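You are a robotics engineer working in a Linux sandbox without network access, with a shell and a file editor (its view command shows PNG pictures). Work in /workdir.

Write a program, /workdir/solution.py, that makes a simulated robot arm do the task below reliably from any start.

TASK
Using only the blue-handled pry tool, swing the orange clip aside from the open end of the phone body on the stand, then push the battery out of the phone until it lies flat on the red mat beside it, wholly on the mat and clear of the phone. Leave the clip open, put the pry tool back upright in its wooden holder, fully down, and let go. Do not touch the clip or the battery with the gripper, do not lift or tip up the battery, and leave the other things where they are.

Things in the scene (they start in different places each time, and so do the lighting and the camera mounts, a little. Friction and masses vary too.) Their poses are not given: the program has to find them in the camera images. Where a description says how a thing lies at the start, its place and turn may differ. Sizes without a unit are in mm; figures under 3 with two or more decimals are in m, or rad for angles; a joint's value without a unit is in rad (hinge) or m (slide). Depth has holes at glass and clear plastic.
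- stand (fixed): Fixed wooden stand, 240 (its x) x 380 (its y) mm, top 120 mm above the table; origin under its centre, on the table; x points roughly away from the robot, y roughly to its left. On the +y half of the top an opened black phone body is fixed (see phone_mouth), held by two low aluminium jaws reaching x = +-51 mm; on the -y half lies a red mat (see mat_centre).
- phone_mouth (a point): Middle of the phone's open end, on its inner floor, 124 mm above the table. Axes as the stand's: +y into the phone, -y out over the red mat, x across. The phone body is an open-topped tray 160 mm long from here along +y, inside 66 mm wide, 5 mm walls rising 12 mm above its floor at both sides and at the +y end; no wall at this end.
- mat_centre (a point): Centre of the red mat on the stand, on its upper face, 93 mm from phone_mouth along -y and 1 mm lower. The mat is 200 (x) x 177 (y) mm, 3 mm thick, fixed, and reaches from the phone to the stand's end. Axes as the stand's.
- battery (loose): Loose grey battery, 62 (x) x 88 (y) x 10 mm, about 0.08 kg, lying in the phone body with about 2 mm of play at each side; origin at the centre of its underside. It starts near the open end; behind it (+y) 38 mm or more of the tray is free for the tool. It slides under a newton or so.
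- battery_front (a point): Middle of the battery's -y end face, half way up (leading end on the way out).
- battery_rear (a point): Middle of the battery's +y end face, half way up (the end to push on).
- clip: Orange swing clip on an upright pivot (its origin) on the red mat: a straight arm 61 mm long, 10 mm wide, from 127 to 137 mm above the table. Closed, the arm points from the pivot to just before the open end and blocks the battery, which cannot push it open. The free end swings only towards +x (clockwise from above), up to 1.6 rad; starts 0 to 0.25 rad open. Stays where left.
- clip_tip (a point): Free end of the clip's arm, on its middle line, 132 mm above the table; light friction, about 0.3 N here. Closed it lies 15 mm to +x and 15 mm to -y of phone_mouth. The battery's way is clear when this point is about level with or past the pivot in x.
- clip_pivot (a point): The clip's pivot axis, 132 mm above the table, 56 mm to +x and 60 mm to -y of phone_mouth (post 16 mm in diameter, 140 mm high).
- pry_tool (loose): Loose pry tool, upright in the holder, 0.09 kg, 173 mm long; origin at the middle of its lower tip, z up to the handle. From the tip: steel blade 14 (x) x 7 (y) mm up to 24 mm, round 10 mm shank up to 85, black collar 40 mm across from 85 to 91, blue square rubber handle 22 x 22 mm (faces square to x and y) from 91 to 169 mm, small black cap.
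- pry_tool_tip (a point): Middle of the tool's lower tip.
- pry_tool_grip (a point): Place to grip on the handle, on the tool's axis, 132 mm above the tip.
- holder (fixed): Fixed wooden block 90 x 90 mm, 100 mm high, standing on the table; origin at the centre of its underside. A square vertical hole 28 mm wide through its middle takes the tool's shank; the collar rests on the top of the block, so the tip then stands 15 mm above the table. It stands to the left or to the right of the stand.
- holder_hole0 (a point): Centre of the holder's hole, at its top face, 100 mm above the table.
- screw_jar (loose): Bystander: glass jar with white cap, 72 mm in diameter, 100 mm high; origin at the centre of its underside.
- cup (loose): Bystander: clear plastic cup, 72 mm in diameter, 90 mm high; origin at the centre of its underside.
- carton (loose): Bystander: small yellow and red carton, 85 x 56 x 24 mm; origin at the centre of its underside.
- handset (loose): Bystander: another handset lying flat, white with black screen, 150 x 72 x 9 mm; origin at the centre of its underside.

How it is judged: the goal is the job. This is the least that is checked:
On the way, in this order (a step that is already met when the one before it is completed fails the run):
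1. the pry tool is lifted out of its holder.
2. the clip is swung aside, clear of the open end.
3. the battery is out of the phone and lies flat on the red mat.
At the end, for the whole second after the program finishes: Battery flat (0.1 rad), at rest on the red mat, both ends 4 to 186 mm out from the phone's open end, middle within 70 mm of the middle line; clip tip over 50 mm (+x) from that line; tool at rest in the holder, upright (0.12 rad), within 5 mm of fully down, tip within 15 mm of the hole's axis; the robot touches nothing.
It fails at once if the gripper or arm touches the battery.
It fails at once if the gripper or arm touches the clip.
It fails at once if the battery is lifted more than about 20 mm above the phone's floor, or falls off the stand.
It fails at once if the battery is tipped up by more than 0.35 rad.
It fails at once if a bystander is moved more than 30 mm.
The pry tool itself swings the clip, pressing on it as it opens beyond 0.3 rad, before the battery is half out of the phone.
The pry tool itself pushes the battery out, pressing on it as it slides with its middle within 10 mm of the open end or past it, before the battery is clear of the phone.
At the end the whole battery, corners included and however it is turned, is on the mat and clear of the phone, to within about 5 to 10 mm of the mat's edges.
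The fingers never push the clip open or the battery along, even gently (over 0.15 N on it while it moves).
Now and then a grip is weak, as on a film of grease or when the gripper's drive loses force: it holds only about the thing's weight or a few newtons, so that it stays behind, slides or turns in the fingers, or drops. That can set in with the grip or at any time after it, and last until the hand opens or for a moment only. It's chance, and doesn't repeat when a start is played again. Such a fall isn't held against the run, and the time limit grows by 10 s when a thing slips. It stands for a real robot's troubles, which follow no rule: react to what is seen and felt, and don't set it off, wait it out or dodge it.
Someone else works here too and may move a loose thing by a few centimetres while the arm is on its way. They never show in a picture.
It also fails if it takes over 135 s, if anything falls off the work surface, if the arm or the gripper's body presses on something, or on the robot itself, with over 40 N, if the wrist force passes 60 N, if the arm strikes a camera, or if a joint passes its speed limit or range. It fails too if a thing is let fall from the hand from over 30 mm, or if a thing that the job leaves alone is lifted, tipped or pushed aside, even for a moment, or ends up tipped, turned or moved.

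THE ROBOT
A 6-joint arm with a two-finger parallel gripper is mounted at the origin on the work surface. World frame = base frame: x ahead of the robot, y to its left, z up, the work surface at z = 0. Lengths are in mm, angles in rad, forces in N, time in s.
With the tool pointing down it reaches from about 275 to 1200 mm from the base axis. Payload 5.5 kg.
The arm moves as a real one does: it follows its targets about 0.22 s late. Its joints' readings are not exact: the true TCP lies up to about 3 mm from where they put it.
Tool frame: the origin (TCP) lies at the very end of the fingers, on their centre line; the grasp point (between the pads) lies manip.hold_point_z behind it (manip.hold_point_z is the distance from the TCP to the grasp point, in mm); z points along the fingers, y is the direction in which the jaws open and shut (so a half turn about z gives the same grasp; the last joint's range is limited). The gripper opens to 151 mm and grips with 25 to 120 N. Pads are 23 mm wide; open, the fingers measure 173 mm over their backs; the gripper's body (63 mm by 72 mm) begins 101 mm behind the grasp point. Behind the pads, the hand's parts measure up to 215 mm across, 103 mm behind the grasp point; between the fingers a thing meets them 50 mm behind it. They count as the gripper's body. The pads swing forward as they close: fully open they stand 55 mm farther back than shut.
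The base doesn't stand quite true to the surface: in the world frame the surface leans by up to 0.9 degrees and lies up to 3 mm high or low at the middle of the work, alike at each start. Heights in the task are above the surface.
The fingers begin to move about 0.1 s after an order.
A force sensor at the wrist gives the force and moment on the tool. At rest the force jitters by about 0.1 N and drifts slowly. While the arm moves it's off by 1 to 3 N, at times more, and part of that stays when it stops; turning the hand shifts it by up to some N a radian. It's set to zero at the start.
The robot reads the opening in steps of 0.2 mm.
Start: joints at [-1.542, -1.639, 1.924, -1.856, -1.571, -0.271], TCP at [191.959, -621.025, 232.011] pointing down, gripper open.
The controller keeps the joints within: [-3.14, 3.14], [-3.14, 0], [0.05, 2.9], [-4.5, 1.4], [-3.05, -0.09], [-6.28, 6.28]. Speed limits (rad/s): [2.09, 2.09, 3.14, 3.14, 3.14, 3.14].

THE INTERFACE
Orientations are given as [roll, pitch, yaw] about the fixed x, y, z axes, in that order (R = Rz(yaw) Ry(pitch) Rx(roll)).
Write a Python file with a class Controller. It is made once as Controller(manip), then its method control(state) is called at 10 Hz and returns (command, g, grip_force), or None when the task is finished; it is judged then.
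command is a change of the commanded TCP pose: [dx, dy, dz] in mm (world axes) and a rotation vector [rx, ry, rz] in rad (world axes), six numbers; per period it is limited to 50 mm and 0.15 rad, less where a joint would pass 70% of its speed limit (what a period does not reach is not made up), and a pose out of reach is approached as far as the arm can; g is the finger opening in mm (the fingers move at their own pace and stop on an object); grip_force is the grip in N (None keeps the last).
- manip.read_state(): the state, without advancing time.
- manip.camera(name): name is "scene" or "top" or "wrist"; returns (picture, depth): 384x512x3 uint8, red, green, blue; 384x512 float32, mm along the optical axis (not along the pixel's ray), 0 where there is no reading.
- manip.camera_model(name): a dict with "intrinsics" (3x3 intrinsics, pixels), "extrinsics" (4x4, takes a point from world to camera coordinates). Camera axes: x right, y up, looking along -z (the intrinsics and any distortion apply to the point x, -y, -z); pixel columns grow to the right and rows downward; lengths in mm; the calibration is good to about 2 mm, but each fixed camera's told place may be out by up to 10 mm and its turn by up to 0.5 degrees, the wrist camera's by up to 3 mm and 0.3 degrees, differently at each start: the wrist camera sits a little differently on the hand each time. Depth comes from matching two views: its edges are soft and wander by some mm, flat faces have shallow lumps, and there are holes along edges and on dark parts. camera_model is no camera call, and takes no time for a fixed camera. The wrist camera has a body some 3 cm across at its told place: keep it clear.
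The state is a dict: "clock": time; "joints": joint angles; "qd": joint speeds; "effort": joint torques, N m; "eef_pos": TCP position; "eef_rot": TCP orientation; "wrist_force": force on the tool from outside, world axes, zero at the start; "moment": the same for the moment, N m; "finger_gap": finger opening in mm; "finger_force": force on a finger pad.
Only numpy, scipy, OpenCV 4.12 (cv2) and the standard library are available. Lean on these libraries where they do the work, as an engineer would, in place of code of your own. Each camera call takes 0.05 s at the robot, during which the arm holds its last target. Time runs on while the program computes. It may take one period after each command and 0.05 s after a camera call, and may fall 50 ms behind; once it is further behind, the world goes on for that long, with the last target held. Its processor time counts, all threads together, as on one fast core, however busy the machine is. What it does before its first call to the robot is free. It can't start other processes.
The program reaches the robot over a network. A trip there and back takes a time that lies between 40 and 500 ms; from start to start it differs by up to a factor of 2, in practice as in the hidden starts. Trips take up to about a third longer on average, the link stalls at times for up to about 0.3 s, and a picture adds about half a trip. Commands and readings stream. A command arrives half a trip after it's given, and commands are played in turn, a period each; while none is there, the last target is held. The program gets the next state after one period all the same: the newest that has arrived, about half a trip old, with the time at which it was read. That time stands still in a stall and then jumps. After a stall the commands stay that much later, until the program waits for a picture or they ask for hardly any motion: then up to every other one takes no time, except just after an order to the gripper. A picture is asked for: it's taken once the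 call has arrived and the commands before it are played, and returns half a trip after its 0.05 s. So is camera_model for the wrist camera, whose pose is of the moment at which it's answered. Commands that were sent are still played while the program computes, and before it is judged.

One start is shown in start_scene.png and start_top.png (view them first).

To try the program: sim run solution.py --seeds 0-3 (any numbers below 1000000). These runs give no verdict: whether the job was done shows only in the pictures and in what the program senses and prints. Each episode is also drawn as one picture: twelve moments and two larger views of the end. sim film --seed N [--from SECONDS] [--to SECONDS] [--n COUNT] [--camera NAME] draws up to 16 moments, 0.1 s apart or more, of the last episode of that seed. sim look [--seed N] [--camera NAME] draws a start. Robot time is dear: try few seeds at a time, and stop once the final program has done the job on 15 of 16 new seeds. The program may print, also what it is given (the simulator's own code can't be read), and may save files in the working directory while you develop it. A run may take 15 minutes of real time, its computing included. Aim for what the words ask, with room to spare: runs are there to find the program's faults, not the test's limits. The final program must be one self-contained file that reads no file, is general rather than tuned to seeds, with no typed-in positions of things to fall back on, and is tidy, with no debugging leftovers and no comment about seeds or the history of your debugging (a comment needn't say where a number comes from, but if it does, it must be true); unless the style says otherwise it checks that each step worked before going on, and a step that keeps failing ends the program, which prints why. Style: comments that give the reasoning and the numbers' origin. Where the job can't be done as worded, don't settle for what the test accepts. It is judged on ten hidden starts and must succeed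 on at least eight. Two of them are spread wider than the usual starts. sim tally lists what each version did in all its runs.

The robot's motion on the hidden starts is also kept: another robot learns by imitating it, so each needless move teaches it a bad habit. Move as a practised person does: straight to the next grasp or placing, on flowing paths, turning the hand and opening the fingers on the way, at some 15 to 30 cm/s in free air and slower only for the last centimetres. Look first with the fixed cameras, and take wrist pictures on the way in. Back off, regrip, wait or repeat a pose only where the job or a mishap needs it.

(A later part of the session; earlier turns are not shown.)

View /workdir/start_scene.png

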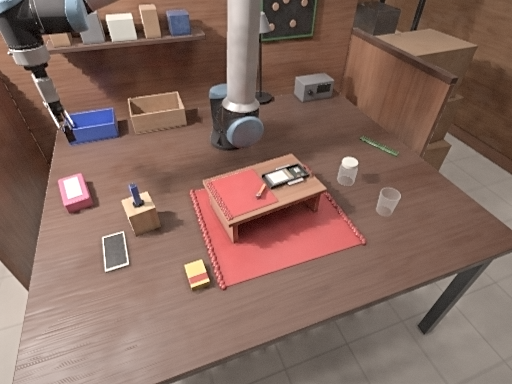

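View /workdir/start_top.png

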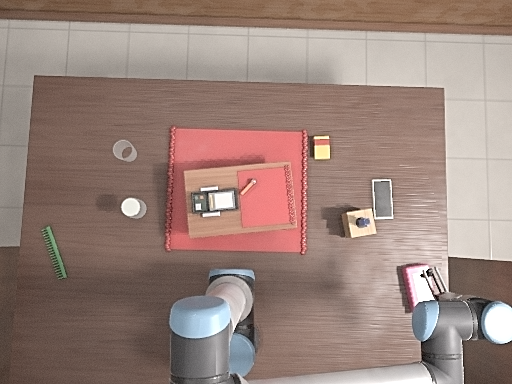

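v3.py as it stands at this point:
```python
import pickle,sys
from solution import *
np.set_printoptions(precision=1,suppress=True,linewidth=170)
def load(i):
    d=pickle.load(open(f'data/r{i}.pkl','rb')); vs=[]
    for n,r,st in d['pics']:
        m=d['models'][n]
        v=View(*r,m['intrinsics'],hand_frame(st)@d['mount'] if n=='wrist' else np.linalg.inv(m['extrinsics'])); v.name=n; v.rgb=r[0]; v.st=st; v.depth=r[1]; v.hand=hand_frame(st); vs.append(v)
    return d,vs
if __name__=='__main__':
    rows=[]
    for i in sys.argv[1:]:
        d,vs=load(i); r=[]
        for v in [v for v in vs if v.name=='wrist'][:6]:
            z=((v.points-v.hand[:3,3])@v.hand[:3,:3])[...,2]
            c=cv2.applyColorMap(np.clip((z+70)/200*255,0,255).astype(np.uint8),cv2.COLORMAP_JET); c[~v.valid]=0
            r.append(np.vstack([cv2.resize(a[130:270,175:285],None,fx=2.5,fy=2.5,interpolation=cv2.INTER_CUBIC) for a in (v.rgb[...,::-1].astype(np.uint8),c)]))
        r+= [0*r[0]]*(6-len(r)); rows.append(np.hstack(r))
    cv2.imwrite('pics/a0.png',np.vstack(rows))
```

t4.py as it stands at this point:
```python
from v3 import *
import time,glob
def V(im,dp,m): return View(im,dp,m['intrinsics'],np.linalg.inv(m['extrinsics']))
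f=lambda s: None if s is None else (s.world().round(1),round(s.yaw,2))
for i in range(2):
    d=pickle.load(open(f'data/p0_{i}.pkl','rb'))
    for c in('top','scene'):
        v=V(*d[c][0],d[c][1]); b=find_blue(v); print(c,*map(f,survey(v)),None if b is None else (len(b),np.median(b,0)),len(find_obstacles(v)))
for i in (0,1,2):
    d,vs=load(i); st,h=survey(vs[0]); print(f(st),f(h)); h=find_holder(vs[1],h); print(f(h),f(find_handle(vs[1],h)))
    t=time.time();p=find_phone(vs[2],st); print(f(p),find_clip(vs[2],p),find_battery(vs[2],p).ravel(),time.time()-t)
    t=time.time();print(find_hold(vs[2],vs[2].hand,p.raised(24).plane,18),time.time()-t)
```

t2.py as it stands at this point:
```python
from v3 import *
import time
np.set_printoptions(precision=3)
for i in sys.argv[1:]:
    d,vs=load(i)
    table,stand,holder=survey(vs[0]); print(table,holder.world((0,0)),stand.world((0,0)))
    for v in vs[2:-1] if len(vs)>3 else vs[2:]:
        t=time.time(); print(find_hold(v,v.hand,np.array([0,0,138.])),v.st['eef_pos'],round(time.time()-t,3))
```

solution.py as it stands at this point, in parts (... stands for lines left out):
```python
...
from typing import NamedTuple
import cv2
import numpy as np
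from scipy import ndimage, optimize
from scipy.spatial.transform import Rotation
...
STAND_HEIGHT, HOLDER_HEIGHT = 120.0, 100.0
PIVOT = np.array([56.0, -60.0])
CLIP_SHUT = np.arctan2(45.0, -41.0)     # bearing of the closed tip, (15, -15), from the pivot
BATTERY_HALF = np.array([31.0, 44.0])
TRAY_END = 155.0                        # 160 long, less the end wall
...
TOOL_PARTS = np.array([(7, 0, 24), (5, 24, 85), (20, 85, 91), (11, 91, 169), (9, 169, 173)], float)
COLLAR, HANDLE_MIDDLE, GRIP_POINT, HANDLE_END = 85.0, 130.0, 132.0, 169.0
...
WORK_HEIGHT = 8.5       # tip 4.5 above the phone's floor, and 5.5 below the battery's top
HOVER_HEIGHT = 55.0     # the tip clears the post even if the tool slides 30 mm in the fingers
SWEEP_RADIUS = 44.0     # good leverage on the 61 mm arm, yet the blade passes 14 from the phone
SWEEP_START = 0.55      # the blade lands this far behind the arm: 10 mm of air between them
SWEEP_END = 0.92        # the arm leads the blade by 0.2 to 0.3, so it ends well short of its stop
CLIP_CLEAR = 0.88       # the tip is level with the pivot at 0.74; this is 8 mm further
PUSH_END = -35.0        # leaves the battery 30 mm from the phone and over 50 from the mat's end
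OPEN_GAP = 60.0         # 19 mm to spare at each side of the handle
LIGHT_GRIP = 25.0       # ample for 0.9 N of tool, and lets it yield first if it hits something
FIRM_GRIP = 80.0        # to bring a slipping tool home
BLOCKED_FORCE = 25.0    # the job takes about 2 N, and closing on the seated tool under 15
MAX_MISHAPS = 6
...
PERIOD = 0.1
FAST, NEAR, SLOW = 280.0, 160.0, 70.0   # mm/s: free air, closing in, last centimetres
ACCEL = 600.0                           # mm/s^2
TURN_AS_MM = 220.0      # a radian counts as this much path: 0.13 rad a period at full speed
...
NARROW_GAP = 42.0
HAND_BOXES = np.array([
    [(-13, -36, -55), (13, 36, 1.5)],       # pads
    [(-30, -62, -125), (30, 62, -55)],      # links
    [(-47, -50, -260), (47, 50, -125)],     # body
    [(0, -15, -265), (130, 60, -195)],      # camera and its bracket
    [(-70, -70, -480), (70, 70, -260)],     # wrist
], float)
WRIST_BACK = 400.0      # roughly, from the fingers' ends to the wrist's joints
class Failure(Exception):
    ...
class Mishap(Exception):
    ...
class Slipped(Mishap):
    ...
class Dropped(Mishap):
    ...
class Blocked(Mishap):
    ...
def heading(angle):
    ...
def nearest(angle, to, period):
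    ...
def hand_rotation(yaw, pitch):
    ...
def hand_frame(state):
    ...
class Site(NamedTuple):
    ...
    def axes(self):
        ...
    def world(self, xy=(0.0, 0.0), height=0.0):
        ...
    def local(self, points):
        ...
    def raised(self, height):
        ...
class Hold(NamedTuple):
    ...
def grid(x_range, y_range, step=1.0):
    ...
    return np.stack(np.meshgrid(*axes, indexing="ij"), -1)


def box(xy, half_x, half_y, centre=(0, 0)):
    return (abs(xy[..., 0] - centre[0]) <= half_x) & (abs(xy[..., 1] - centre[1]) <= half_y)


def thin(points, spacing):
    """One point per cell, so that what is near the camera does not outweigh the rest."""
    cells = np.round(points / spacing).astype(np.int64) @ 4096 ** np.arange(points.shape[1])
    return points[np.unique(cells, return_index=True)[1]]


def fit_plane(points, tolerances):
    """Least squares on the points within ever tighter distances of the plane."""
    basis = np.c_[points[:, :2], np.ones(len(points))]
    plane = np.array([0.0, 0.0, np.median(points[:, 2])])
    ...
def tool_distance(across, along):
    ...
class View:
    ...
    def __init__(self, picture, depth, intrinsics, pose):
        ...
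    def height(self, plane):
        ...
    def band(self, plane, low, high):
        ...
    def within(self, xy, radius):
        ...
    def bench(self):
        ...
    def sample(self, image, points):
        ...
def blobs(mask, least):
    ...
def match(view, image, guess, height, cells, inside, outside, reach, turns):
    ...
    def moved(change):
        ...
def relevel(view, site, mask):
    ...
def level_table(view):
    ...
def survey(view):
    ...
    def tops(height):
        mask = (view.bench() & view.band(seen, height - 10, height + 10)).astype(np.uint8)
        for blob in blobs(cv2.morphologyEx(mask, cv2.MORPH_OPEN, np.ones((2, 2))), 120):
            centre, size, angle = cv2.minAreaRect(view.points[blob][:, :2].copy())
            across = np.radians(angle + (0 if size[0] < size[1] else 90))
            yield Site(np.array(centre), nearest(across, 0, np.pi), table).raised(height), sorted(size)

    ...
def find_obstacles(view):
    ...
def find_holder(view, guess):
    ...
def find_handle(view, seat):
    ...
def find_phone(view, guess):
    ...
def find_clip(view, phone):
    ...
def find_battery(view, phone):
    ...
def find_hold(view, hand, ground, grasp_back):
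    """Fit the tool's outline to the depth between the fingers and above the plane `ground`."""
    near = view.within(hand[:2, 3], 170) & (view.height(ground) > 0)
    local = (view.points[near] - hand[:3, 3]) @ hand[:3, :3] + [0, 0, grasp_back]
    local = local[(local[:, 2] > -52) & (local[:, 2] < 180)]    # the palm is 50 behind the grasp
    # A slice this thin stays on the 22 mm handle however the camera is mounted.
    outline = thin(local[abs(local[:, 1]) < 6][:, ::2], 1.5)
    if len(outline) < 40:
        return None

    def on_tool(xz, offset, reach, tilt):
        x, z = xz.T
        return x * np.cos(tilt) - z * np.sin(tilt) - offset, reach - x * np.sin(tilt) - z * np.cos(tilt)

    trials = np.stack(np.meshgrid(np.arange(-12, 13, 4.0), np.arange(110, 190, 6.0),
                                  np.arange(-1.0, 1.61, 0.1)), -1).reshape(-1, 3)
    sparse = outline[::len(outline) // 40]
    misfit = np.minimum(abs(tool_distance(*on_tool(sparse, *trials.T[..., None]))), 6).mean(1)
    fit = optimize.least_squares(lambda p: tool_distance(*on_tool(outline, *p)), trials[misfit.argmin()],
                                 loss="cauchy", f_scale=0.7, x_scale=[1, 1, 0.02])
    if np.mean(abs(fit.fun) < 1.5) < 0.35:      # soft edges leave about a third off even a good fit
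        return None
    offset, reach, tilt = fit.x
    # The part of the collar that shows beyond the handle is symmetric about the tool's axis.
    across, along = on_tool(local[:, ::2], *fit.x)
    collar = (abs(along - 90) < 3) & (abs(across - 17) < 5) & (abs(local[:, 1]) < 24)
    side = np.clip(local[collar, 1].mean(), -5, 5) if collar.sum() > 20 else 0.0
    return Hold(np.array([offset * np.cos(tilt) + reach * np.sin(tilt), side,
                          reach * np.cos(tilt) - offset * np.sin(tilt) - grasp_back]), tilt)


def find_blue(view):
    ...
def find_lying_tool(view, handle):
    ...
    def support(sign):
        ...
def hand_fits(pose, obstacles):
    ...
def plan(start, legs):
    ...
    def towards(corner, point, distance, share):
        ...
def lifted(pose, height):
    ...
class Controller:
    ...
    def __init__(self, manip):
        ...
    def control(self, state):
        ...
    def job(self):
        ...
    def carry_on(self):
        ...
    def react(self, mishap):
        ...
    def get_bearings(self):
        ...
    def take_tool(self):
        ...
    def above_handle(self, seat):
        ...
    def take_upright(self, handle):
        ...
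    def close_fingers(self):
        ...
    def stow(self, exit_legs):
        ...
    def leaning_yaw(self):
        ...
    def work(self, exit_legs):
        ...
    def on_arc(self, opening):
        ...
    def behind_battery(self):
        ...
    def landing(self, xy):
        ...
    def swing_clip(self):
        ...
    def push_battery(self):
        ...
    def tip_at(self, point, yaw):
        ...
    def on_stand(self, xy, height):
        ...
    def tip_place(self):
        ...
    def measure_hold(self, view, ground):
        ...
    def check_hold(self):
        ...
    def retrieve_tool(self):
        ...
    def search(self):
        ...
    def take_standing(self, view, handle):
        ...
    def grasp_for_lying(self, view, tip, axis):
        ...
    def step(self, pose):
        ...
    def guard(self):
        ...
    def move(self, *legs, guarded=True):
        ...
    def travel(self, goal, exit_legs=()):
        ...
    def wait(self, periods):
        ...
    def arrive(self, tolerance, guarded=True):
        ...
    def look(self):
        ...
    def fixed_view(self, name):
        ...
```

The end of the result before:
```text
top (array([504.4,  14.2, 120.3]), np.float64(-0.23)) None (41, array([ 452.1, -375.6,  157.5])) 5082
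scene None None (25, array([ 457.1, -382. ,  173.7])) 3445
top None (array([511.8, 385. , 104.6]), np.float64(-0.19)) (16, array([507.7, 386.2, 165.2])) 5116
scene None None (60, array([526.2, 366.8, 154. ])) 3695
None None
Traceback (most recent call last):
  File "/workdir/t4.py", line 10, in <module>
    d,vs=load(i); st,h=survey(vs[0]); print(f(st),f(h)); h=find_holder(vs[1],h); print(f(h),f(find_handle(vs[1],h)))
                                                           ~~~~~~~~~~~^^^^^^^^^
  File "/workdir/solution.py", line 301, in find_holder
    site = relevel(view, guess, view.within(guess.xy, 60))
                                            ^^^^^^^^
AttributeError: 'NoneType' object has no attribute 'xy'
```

```bash
cd /workdir; cat > t5.py <<'E'
from v3 import *
def V(im,dp,m): return View(im,dp,m['intrinsics'],np.linalg.inv(m['extrinsics']))
vs=[]
for i in range(2):
    d=pickle.load(open(f'data/p0_{i}.pkl','rb'))
    vs+=[V(*d[c][0],d[c][1]) for c in('top','scene')]
vs+=[load(i)[1][0] for i in (0,2)]
o=[]
for v in vs:
    seen,t=level_table(v); h=v.height(seen)
    c=cv2.applyColorMap(np.clip((h-80)/60*255,0,255).astype(np.uint8),cv2.COLORMAP_JET); c[~v.valid]=0
    o.append(cv2.resize(c[120:280,100:400],None,fx=2.5,fy=2.5,interpolation=cv2.INTER_NEAREST))
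cv2.imwrite('pics/a0.png',np.vstack([np.hstack(o[i:i+2]) for i in(0,2,4)]))
E
python3 t5.py
```

View /workdir/pics/a0.png

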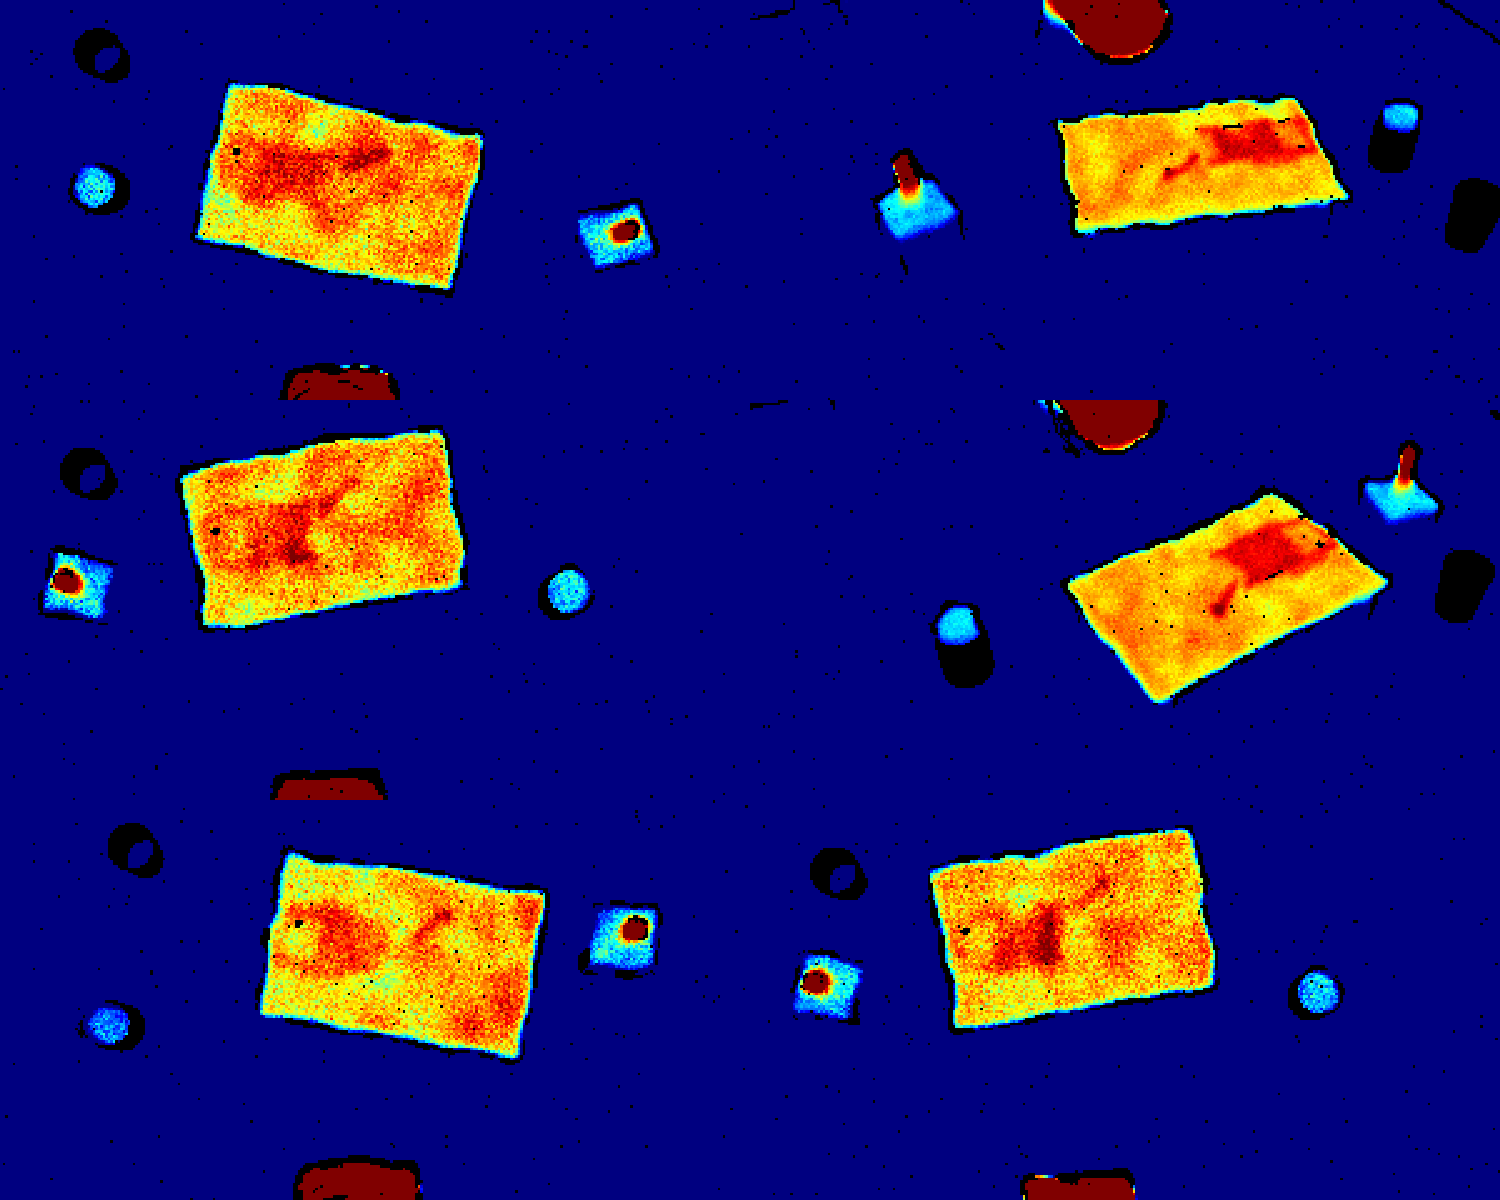

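```bash
cd /workdir; python3 - <<'E'
s=open('solution.py').read()
s=s.replace("height - 10, height + 10)","height - 13, height + 15)").replace("np.ones((2, 2))), 120)","np.ones((3, 3))), 120)")
open('solution.py','w').write(s)
E
python3 t4.py
```

```text
top (array([518. ,  15.6, 120.3]), np.float64(-0.23)) (array([ 452. , -381.8,   98.2]), np.float64(0.27)) (41, array([ 452.1, -375.6,  157.5])) 5082
scene (array([511.4,  19.6, 122.7]), np.float64(-0.19)) (array([ 451.5, -379.2,   98. ]), np.float64(0.09)) (25, array([ 457.1, -382. ,  173.7])) 3445
top (array([603.8,  38.1, 120.3]), np.float64(0.2)) (array([515.8, 388.2, 104.6]), np.float64(-0.16)) (16, array([507.7, 386.2, 165.2])) 5116
scene (array([610. ,  26.4, 121.4]), np.float64(0.2)) (array([520.4, 374.6, 104.5]), np.float64(-0.08)) (60, array([526.2, 366.8, 154. ])) 3695
(array([561.5, -45.2, 119.6]), np.float64(-0.17)) (array([ 585.2, -358. ,   97.1]), np.float64(-0.03))
(array([ 585.2, -364.4,   94.3]), np.float64(-0.06)) (array([ 585. , -367.1,   94.3]), np.float64(-0.06))
(array([555.8, -41. , 116.8]), np.float64(-0.17)) 0.08000000000000004 [ 30.8 106.6  31.5  18.6 -30.5  18.1 -31.2 106.1] 0.07126712799072266
Hold(tip=array([ -3.6,   0.6, 121.8]), tilt=np.float64(0.0030766907500585864)) 0.039998531341552734
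(array([515.1,  15.3, 120.3]), np.float64(-0.2)) (array([ 453.1, -379.3,   98.4]), np.float64(0.26))
(array([ 457.3, -380.9,   97.1]), np.float64(0.24)) (array([ 457.4, -383.8,   97.1]), np.float64(0.13))
(array([518.6,  25.1, 120.4]), np.float64(-0.2)) 0.16000000000000006 [ 31.3 109.4  31.   21.4 -31.   21.6 -30.7 109.6] 0.07788848876953125
Hold(tip=array([  8.6,   1.6, 116.7]), tilt=np.float64(0.06535021381949695)) 0.03608441352844238
(array([603.6,  37.9, 120.2]), np.float64(0.18)) (array([512.7, 387.9, 105. ]), np.float64(-0.18))
(array([517.5, 381. , 102.6]), np.float64(-0.1)) (array([516.4, 379.9, 102.6]), np.float64(-0.17))
(array([607.1,  30.1, 121.2]), np.float64(0.17)) 0.20000000000000004 [ 31.8 104.4  31.1  16.4 -30.9  16.9 -30.2 104.9] 0.0756068229675293
Hold(tip=array([ -1.7,  -1.6, 116.8]), tilt=np.float64(-0.015086027657128697)) 0.0287630558013916
```

```bash
cd /workdir; cat > t6.py <<'E'
from v3 import *
o=[]
for i,k in ((0,2),(1,2),(1,3),(2,2),(2,4)):
    d,vs=load(i); v=vs[k]; L=((v.points-v.hand[:3,3])@v.hand[:3,:3])[v.valid]+[0,0,18]
    L=L[(abs(L[:,1])<6)&(abs(L[:,0])<40)&(L[:,2]>-60)&(L[:,2]<150)]
    im=np.zeros((840,320,3),np.uint8)
    for x,y,z in L: cv2.circle(im,(int(160+4*x),int(240+4*z)),1,(255,255,255),-1)
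    o.append(im)
cv2.imwrite('pics/a0.png',np.hstack(o))
E
python3 t6.py
```

View /workdir/pics/a0.png

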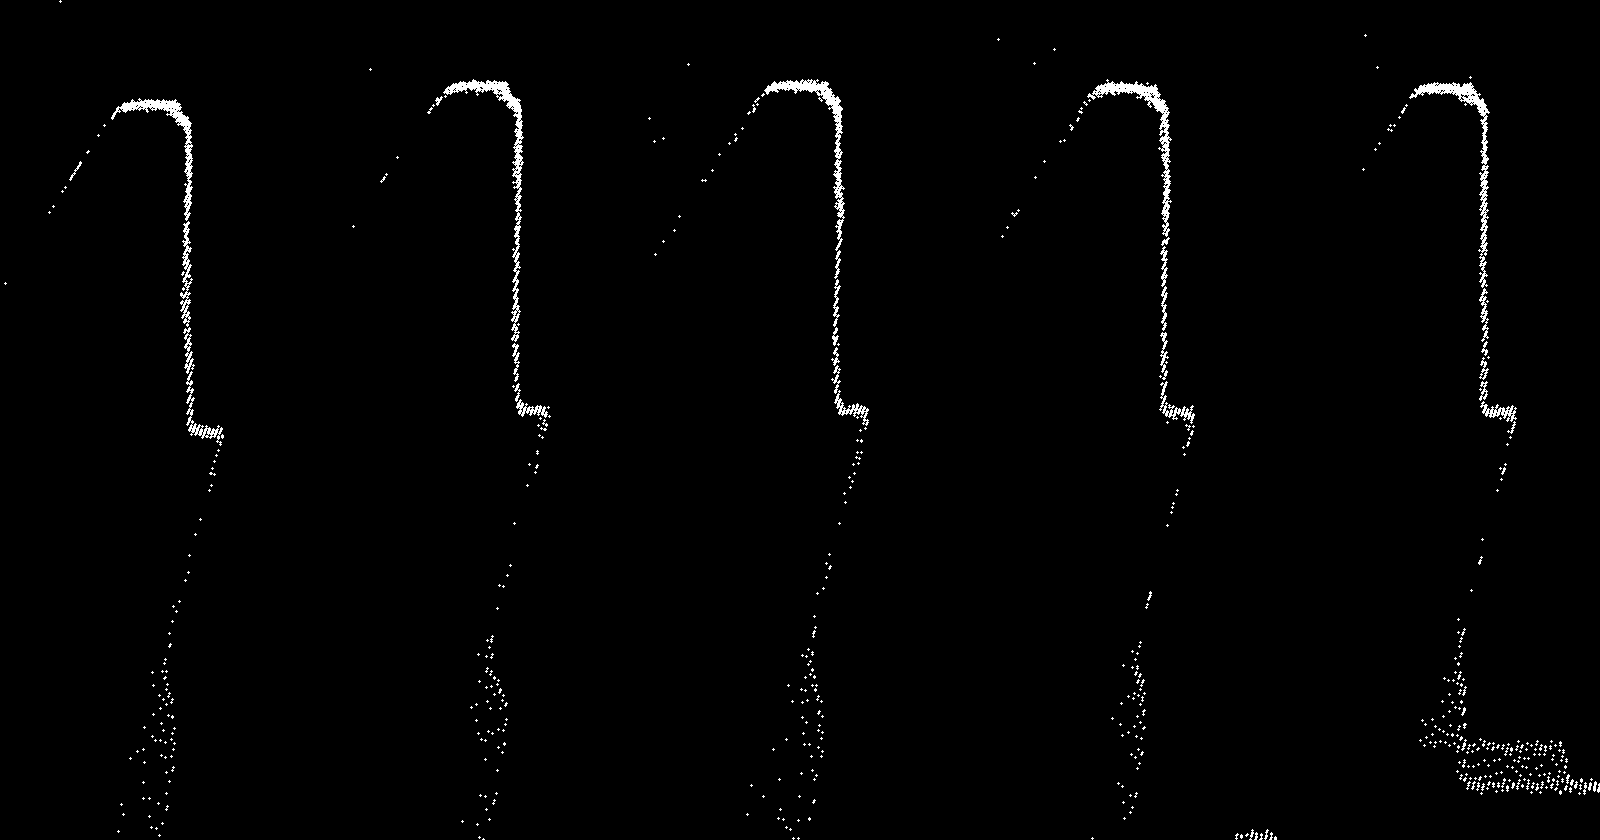

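```bash
cd /workdir; python3 - <<'E'
s=open('solution.py').read()
s=s.replace('''def thin(points, spacing):
    """One point per cell, so that what is near the camera does not outweigh the rest."""
    cells = np.round(points / spacing).astype(np.int64) @ 4096 ** np.arange(points.shape[1])
    return points[np.unique(cells, return_index=True)[1]]
''','''def thin(points, spacing, least=1):
    """The mean of each cell that holds enough points; stray points from soft edges drop out."""
    cells = np.round(points / spacing).astype(np.int64) @ 4096 ** np.arange(points.shape[1])
    _, cell, counts = np.unique(cells, return_inverse=True, return_counts=True)
    means = np.stack([np.bincount(cell, column) for column in points.T], 1) / counts[:, None]
    return means[counts >= least]
''')
s=s.replace("[:, ::2], 1.5)\n    if len(outline) < 40:","[:, ::2], 2, least=6)\n    if len(outline) < 10:")
s=s.replace('''    sparse = outline[::len(outline) // 40]
    misfit = np.minimum(abs(tool_distance(*on_tool(sparse, *trials.T[..., None]))), 6).mean(1)
    fit = optimize.least_squares(lambda p: tool_distance(*on_tool(outline, *p)), trials[misfit.argmin()],
                                 loss="cauchy", f_scale=0.7, x_scale=[1, 1, 0.02])
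    if np.mean(abs(fit.fun) < 1.5) < 0.35:      # soft edges leave about a third off even a good fit
''','''    sparse = outline[::1 + len(outline) // 40]
    misfit = np.minimum(abs(tool_distance(*on_tool(sparse, *trials.T[..., None]))), 6).mean(1)
    fits = [optimize.least_squares(lambda p: tool_distance(*on_tool(outline, *p)), trial, loss="cauchy",
                                   x_scale=[1, 1, 0.02], xtol=1e-4, max_nfev=20)
            for trial in trials[np.argsort(misfit)[:4]]]
    fit = min(fits, key=lambda result: result.cost)
    if np.mean(abs(fit.fun) < 2) < 0.6:
''')
open('solution.py','w').write(s)
E
cat > t2.py <<'E'
from v3 import *
import time
for i in sys.argv[1:]:
    d,vs=load(i)
    for v in vs[2:-2] if len(vs)>3 else vs[2:]:
        t=time.time(); print(find_hold(v,v.hand,np.array([0,0,143.]),18),round(time.time()-t,3))
E
python3 t2.py 0 1 2; cat solution.py wrap.py > dev.py; sim run dev.py --seeds 2-5
```

```text
Hold(tip=array([ -2.9,   0.3, 121.3]), tilt=np.float64(0.008110970223164744)) 0.029
Hold(tip=array([ -2.5,   1.1, 116.3]), tilt=np.float64(-0.0063116418030401186)) 0.026
Hold(tip=array([ -2.5,   0.6, 116.4]), tilt=np.float64(-0.007060318476391154)) 0.025
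Hold(tip=array([ -2.3,   1.3, 116.3]), tilt=np.float64(-0.005496552220185346)) 0.025
Hold(tip=array([ -3. ,   1.4, 116.2]), tilt=np.float64(-0.010561756589533084)) 0.024
Hold(tip=array([  0. ,  -1.7, 117. ]), tilt=np.float64(-0.0017780854014028144)) 0.025
Hold(tip=array([  0.4,  -1.2, 117.1]), tilt=np.float64(0.001874937205878358)) 0.026
Hold(tip=array([  0.8,  -1.4, 116.9]), tilt=np.float64(0.005407878124882455)) 0.03
Hold(tip=array([  1.5,  -1.8, 117.1]), tilt=np.float64(0.008372480844815617)) 0.026
seed 2: ran (26.51 s, 0.38 s of it while the program computed)
  peaks (forces smoothed over 0.04 s; joint_speed as a share of its limit): {'wrist_N': 9.46, 'joint_speed': 0.18}
  printed:
    Done: clip open, battery on the mat, tool in its holder.
    saved r78150 clip 1.12 bat [[31.0, -39.0], [28.0, -126.0], [-34.0, -124.0], [-31.0, -36.0]]
    [0.68, 0.42, 0.87, 0.94, 0.73, 0.95, 0.88, 0.9, 0.62, 0.42]
    [([-0.2, 1.4, 115.3], 0.007), ([0.4, 0.4, 115.5], 0.011), ([-0.1, 0.7, 115.5], 0.008), ([0.0, 1.4, 115.5], 0.009)]
seed 3: ran (24.22 s, 0.41 s of it while the program computed)
  peaks (forces smoothed over 0.04 s; joint_speed as a share of its limit): {'wrist_N': 10.89, 'joint_speed': 0.2}
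  printed:
    Done: clip open, battery on the mat, tool in its holder.
    saved r51318 clip 1.14 bat [[31.0, -35.0], [27.0, -123.0], [-35.0, -120.0], [-31.0, -32.0]]
    [0.73, 0.38, 0.79, 0.94, 0.69, 0.95, 0.81, 0.87, 0.6, 0.35]
    [([-2.5, 0.2, 115.9], 0.003), ([-2.3, 0.4, 115.9], 0.004), ([-1.9, 0.5, 116.0], 0.007), ([-2.2, -0.3, 115.8], 0.004)]
seed 4: ran (28.57 s, 0.38 s of it while the program computed)
  peaks (forces smoothed over 0.04 s; joint_speed as a share of its limit): {'wrist_N': 10.19, 'joint_speed': 0.43}
  printed:
    Done: clip open, battery on the mat, tool in its holder.
    saved r46608 clip 1.14 bat [[32.0, -36.0], [33.0, -124.0], [-29.0, -124.0], [-30.0, -36.0]]
    [0.67, 0.41, 0.82, 0.95, 0.71, 0.96, 0.84, 0.89, 0.62, 0.42]
    [([-0.5, 0.5, 115.6], -0.002), ([1.2, 0.1, 115.9], 0.009), ([-0.4, 0.3, 115.7], -0.001), ([-0.0, 0.4, 115.6], -0.0)]
seed 5: ran (31.44 s, 0.43 s of it while the program computed)
  peaks (forces smoothed over 0.04 s; joint_speed as a share of its limit): {'wrist_N': 10.58, 'joint_speed': 0.39}
  printed:
    Done: clip open, battery on the mat, tool in its holder.
    saved r72992 clip 1.20 bat [[29.0, -37.0], [28.0, -125.0], [-34.0, -124.0], [-33.0, -36.0]]
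    [0.68, 0.42, 0.89, 0.95, 0.7, 0.94, 0.86, 0.87, 0.6, 0.45]
    [([-1.2, 1.8, 115.4], -0.007), ([-1.3, 1.3, 115.5], -0.008), ([-0.9, 0.6, 115.4], -0.005), ([-0.9, 1.3, 115.4], -0.004)]
seed 2 drawn, picture: /workdir/pics/film_11_2.png
seed 3 drawn, picture: /workdir/pics/film_11_3.png
seed 4 drawn, picture: /workdir/pics/film_11_4.png
seed 5 drawn, picture: /workdir/pics/film_11_5.png
4 run
```

```bash
cd /workdir; cat > inj.py <<'E'

_Base2=Controller
class Controller(_Base2):
    def __init__(s,m):
        super().__init__(m); s._left=None; s._skew=False
        for i,k in enumerate(open('inject.txt').read().split()):
            try: os.mkdir(f'data/lock{i}'); s._k=k; break
            except FileExistsError: pass
        print('INJECT',s._k)
    def close_fingers(s):
        if s._k.startswith('skew') and not s._skew:
            s._skew=True
            t=float(s._k[4:]); g=s.pose[:3]+[0,0,18+20]
            yield from s.move((np.r_[g+hand_rotation(s.pose[3],t).apply([0,0,18]),s.pose[3],t],100,0)); yield from s.wait(3)
            yield from super().close_fingers()
            yield from s.move((s.pose+[0,0,130,0,0],150,0))
            yield from s.move((s.pose*[1,1,1,1,0],150,0)); yield from s.move((s.pose+[0,0,1,0,0],150,0))
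            s._up=True
        else: yield from super().close_fingers()
    def take_upright(s,h):
        legs=yield from super().take_upright(h)
        if getattr(s,'_up',0): s._up=False; return []
        return legs
    def control(s,st):
        c=super().control(st)
        if c is None: return c
        if s._left is None and s.hold is not None:
            d=np.linalg.norm(s.pose[:2]-s.holder.xy); n=len(s.manip.pics); k=s._k
            if (k=='carry' and d>100) or (k=='stand' and n==3) or (k=='behind' and s.pose[2]>150) or (k=='back' and s.battery_out and d<160) or (k=='push' and n==4 and s.tip_place()[1]<-10) or (k=='tray' and n==4): s._left=3
        if s._left: s._left-=1; c=(c[0],30,c[2])
        return c
E
cat > inj.sh <<'E'
rm -rf data/lock*; echo $2 > inject.txt; cat solution.py wrap.py inj.py > dev_inject.py; sim run dev_inject.py --seeds $1
E
bash inj.sh 6-9 "carry stand behind skew0.3"
```

```text
seed 6: ran (18.09 s, 0.07 s of it while the program computed)
  peaks (forces smoothed over 0.04 s; joint_speed as a share of its limit): {'wrist_N': 10.6, 'joint_speed': 0.52}
  printed:
    INJECT carry
    At 10.8 s: the tool has left the fingers
    Stopped: the tool has fallen where the fingers have no room to take it
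    saved r5132 clip 0.00 bat None
    [0.71, 0.39]
    []
seed 7: ran (31.48 s, 0.36 s of it while the program computed)
  peaks (forces smoothed over 0.04 s; joint_speed as a share of its limit): {'wrist_N': 8.98, 'joint_speed': 0.39}
  printed:
    INJECT behind
    At 8.9 s: the tool has left the fingers
    Done: clip open, battery on the mat, tool in its holder.
    saved r36949 clip 1.18 bat [[30.0, -35.0], [30.0, -123.0], [-32.0, -123.0], [-32.0, -35.0]]
    [0.67, 0.48, 0.7, 0.44, 0.83, 0.95, 0.69, 0.93, 0.81, 0.9, 0.62, 0.47]
    [([-3.7, 0.1, 110.5], -0.013), ([-2.7, 0.4, 114.0], -0.007), ([-3.6, 0.2, 114.0], -0.013), ([-2.9, 0.1, 114.0], -0.009)]
seed 8: stopped at 13.90 s: the force at the wrist passed 60 N (13.9 s, 0.21 s of it while the program computed)
  peaks (forces smoothed over 0.04 s; joint_speed as a share of its limit): {'wrist_N': 60.82, 'joint_speed': 0.48}
  printed:
    INJECT stand
seed 9: ran (43.19 s, 0.68 s of it while the program computed)
  peaks (forces smoothed over 0.04 s; joint_speed as a share of its limit): {'wrist_N': 8.91, 'joint_speed': 0.22}
  printed:
    INJECT skew0.3
    At 12.2 s: the clip is not recognised
    At 13.9 s: the tool has slipped (tip 45 mm off, tilt 0.27)
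    Done: clip open, battery on the mat, tool in its holder.
    saved r19847 clip 1.16 bat [[30.0, -34.0], [32.0, -122.0], [-30.0, -123.0], [-32.0, -35.0]]
    [0.64, 0.17, 0.84, 0.84, 0.96, 0.64, 0.68, 0.16, 0.85, 0.95, 0.7, 0.93, 0.84, 0.88, 0.59, 0.14]
    [([40.5, 2.7, 133.3], 0.266), ([40.6, 2.3, 133.5], 0.266), ([42.0, 2.7, 133.7], 0.276), ([-1.4, 1.8, 116.9], -0.008), ([-1.0, 2.3, 116.9], -0.005), ([-1.1, 1.9, 116.6], -0.007), ([-0.4, 2.3, 116.7], -0.001)]
seed 6 drawn, picture: /workdir/pics/film_15_6.png
seed 7 drawn, picture: /workdir/pics/film_15_7.png
seed 8 drawn, picture: /workdir/pics/film_15_8.png
seed 9 drawn, picture: /workdir/pics/film_15_9.png
4 run
```

View /workdir/pics/film_15_6.png

View /workdir/pics/film_15_8.png

```bash
cd /workdir; python3 v3.py 19847 36949; sim film --seed 8 --from 11 --to 13.9 --n 12 --camera wrist
```

View /workdir/pics/a0.png

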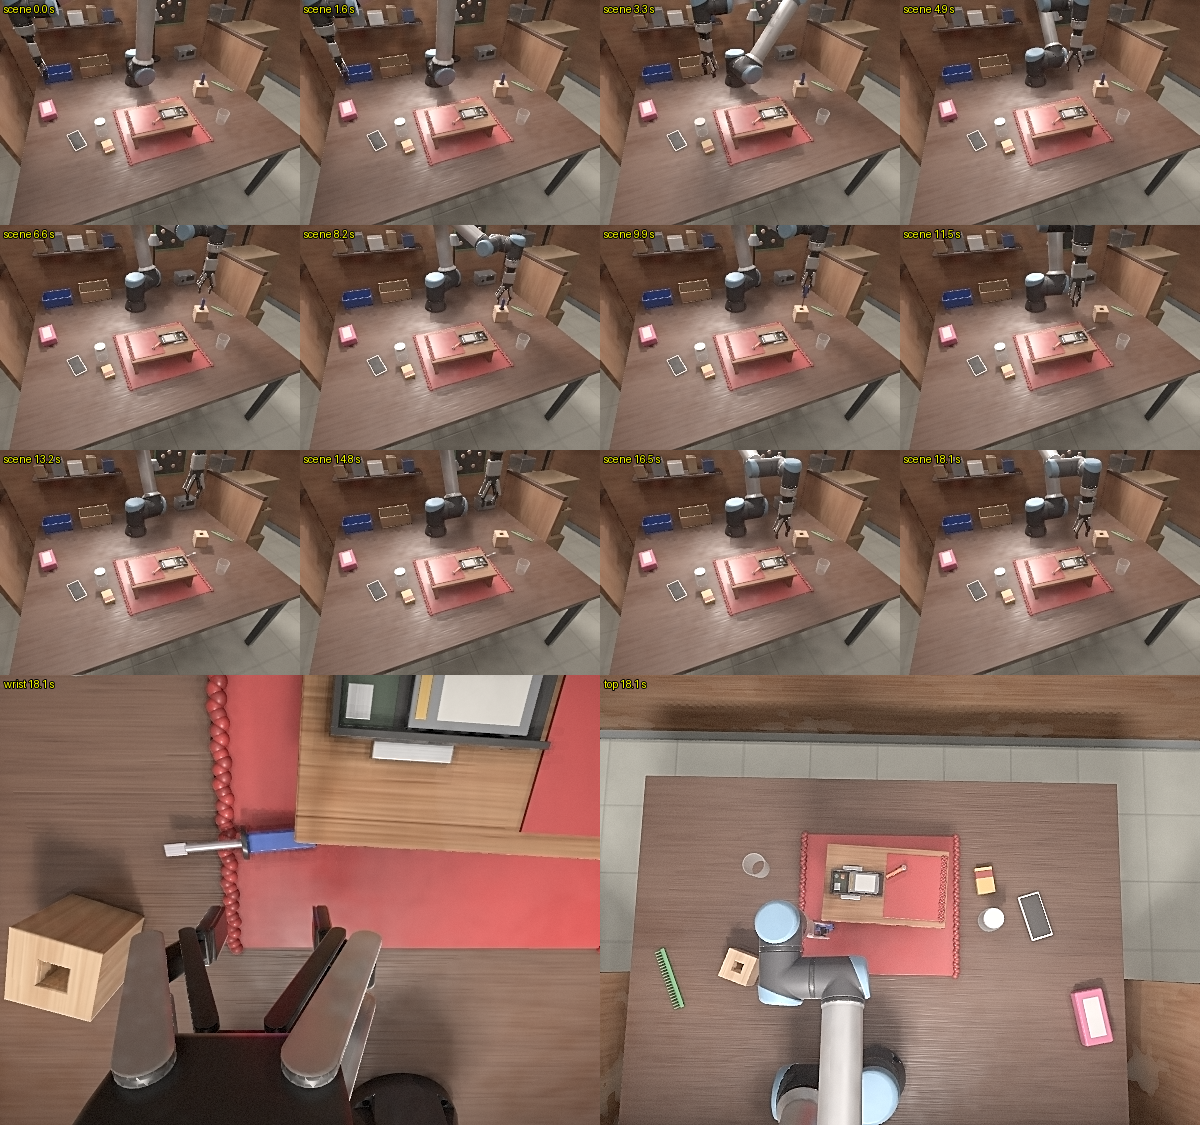

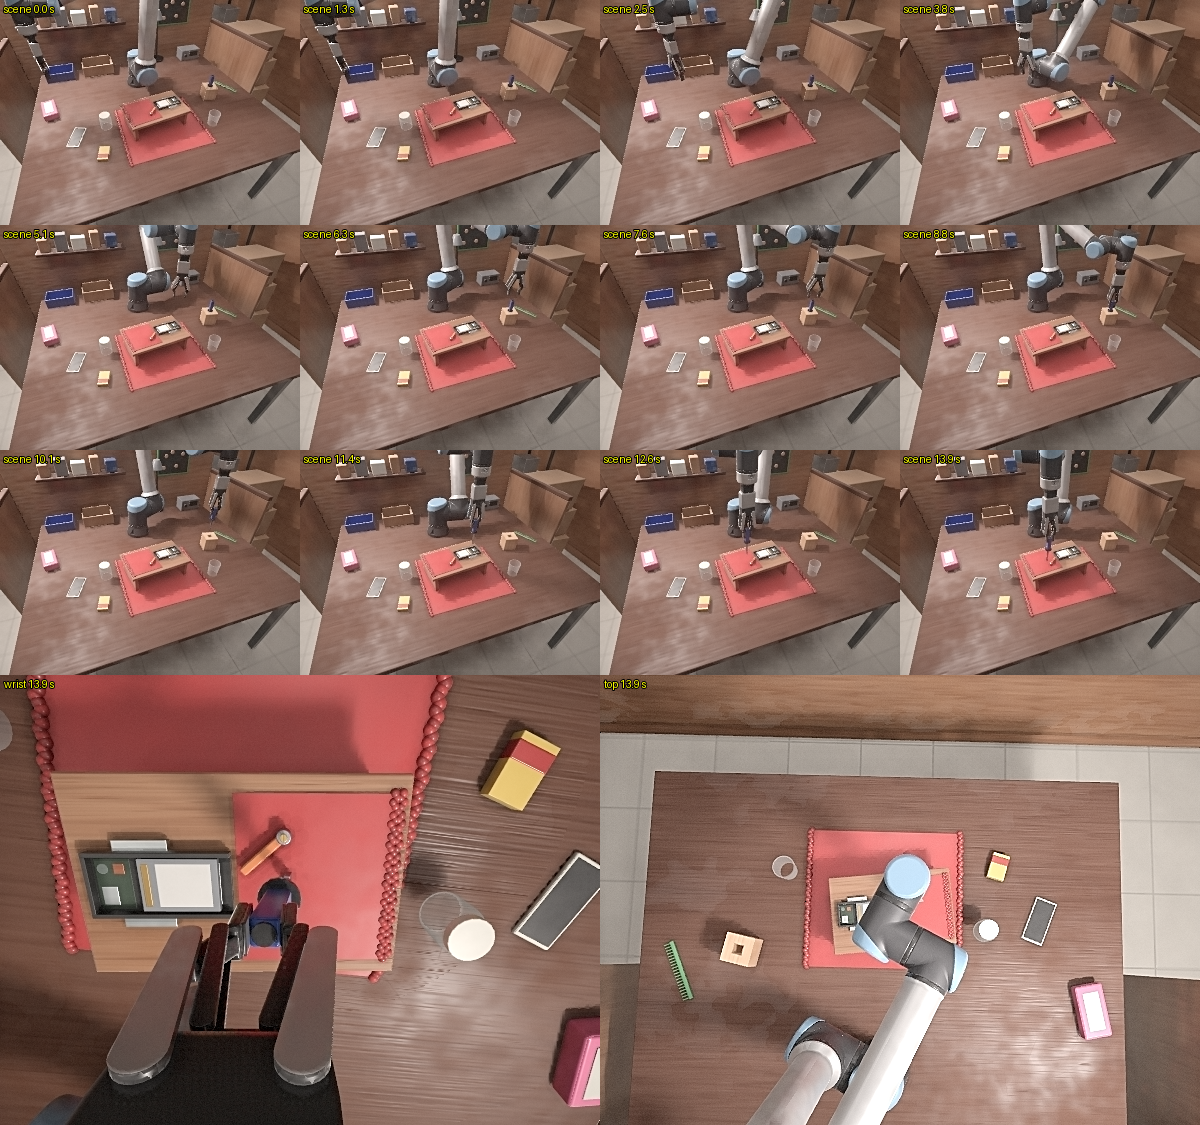

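```text
picture: /workdir/pics/part_0_8.png
```

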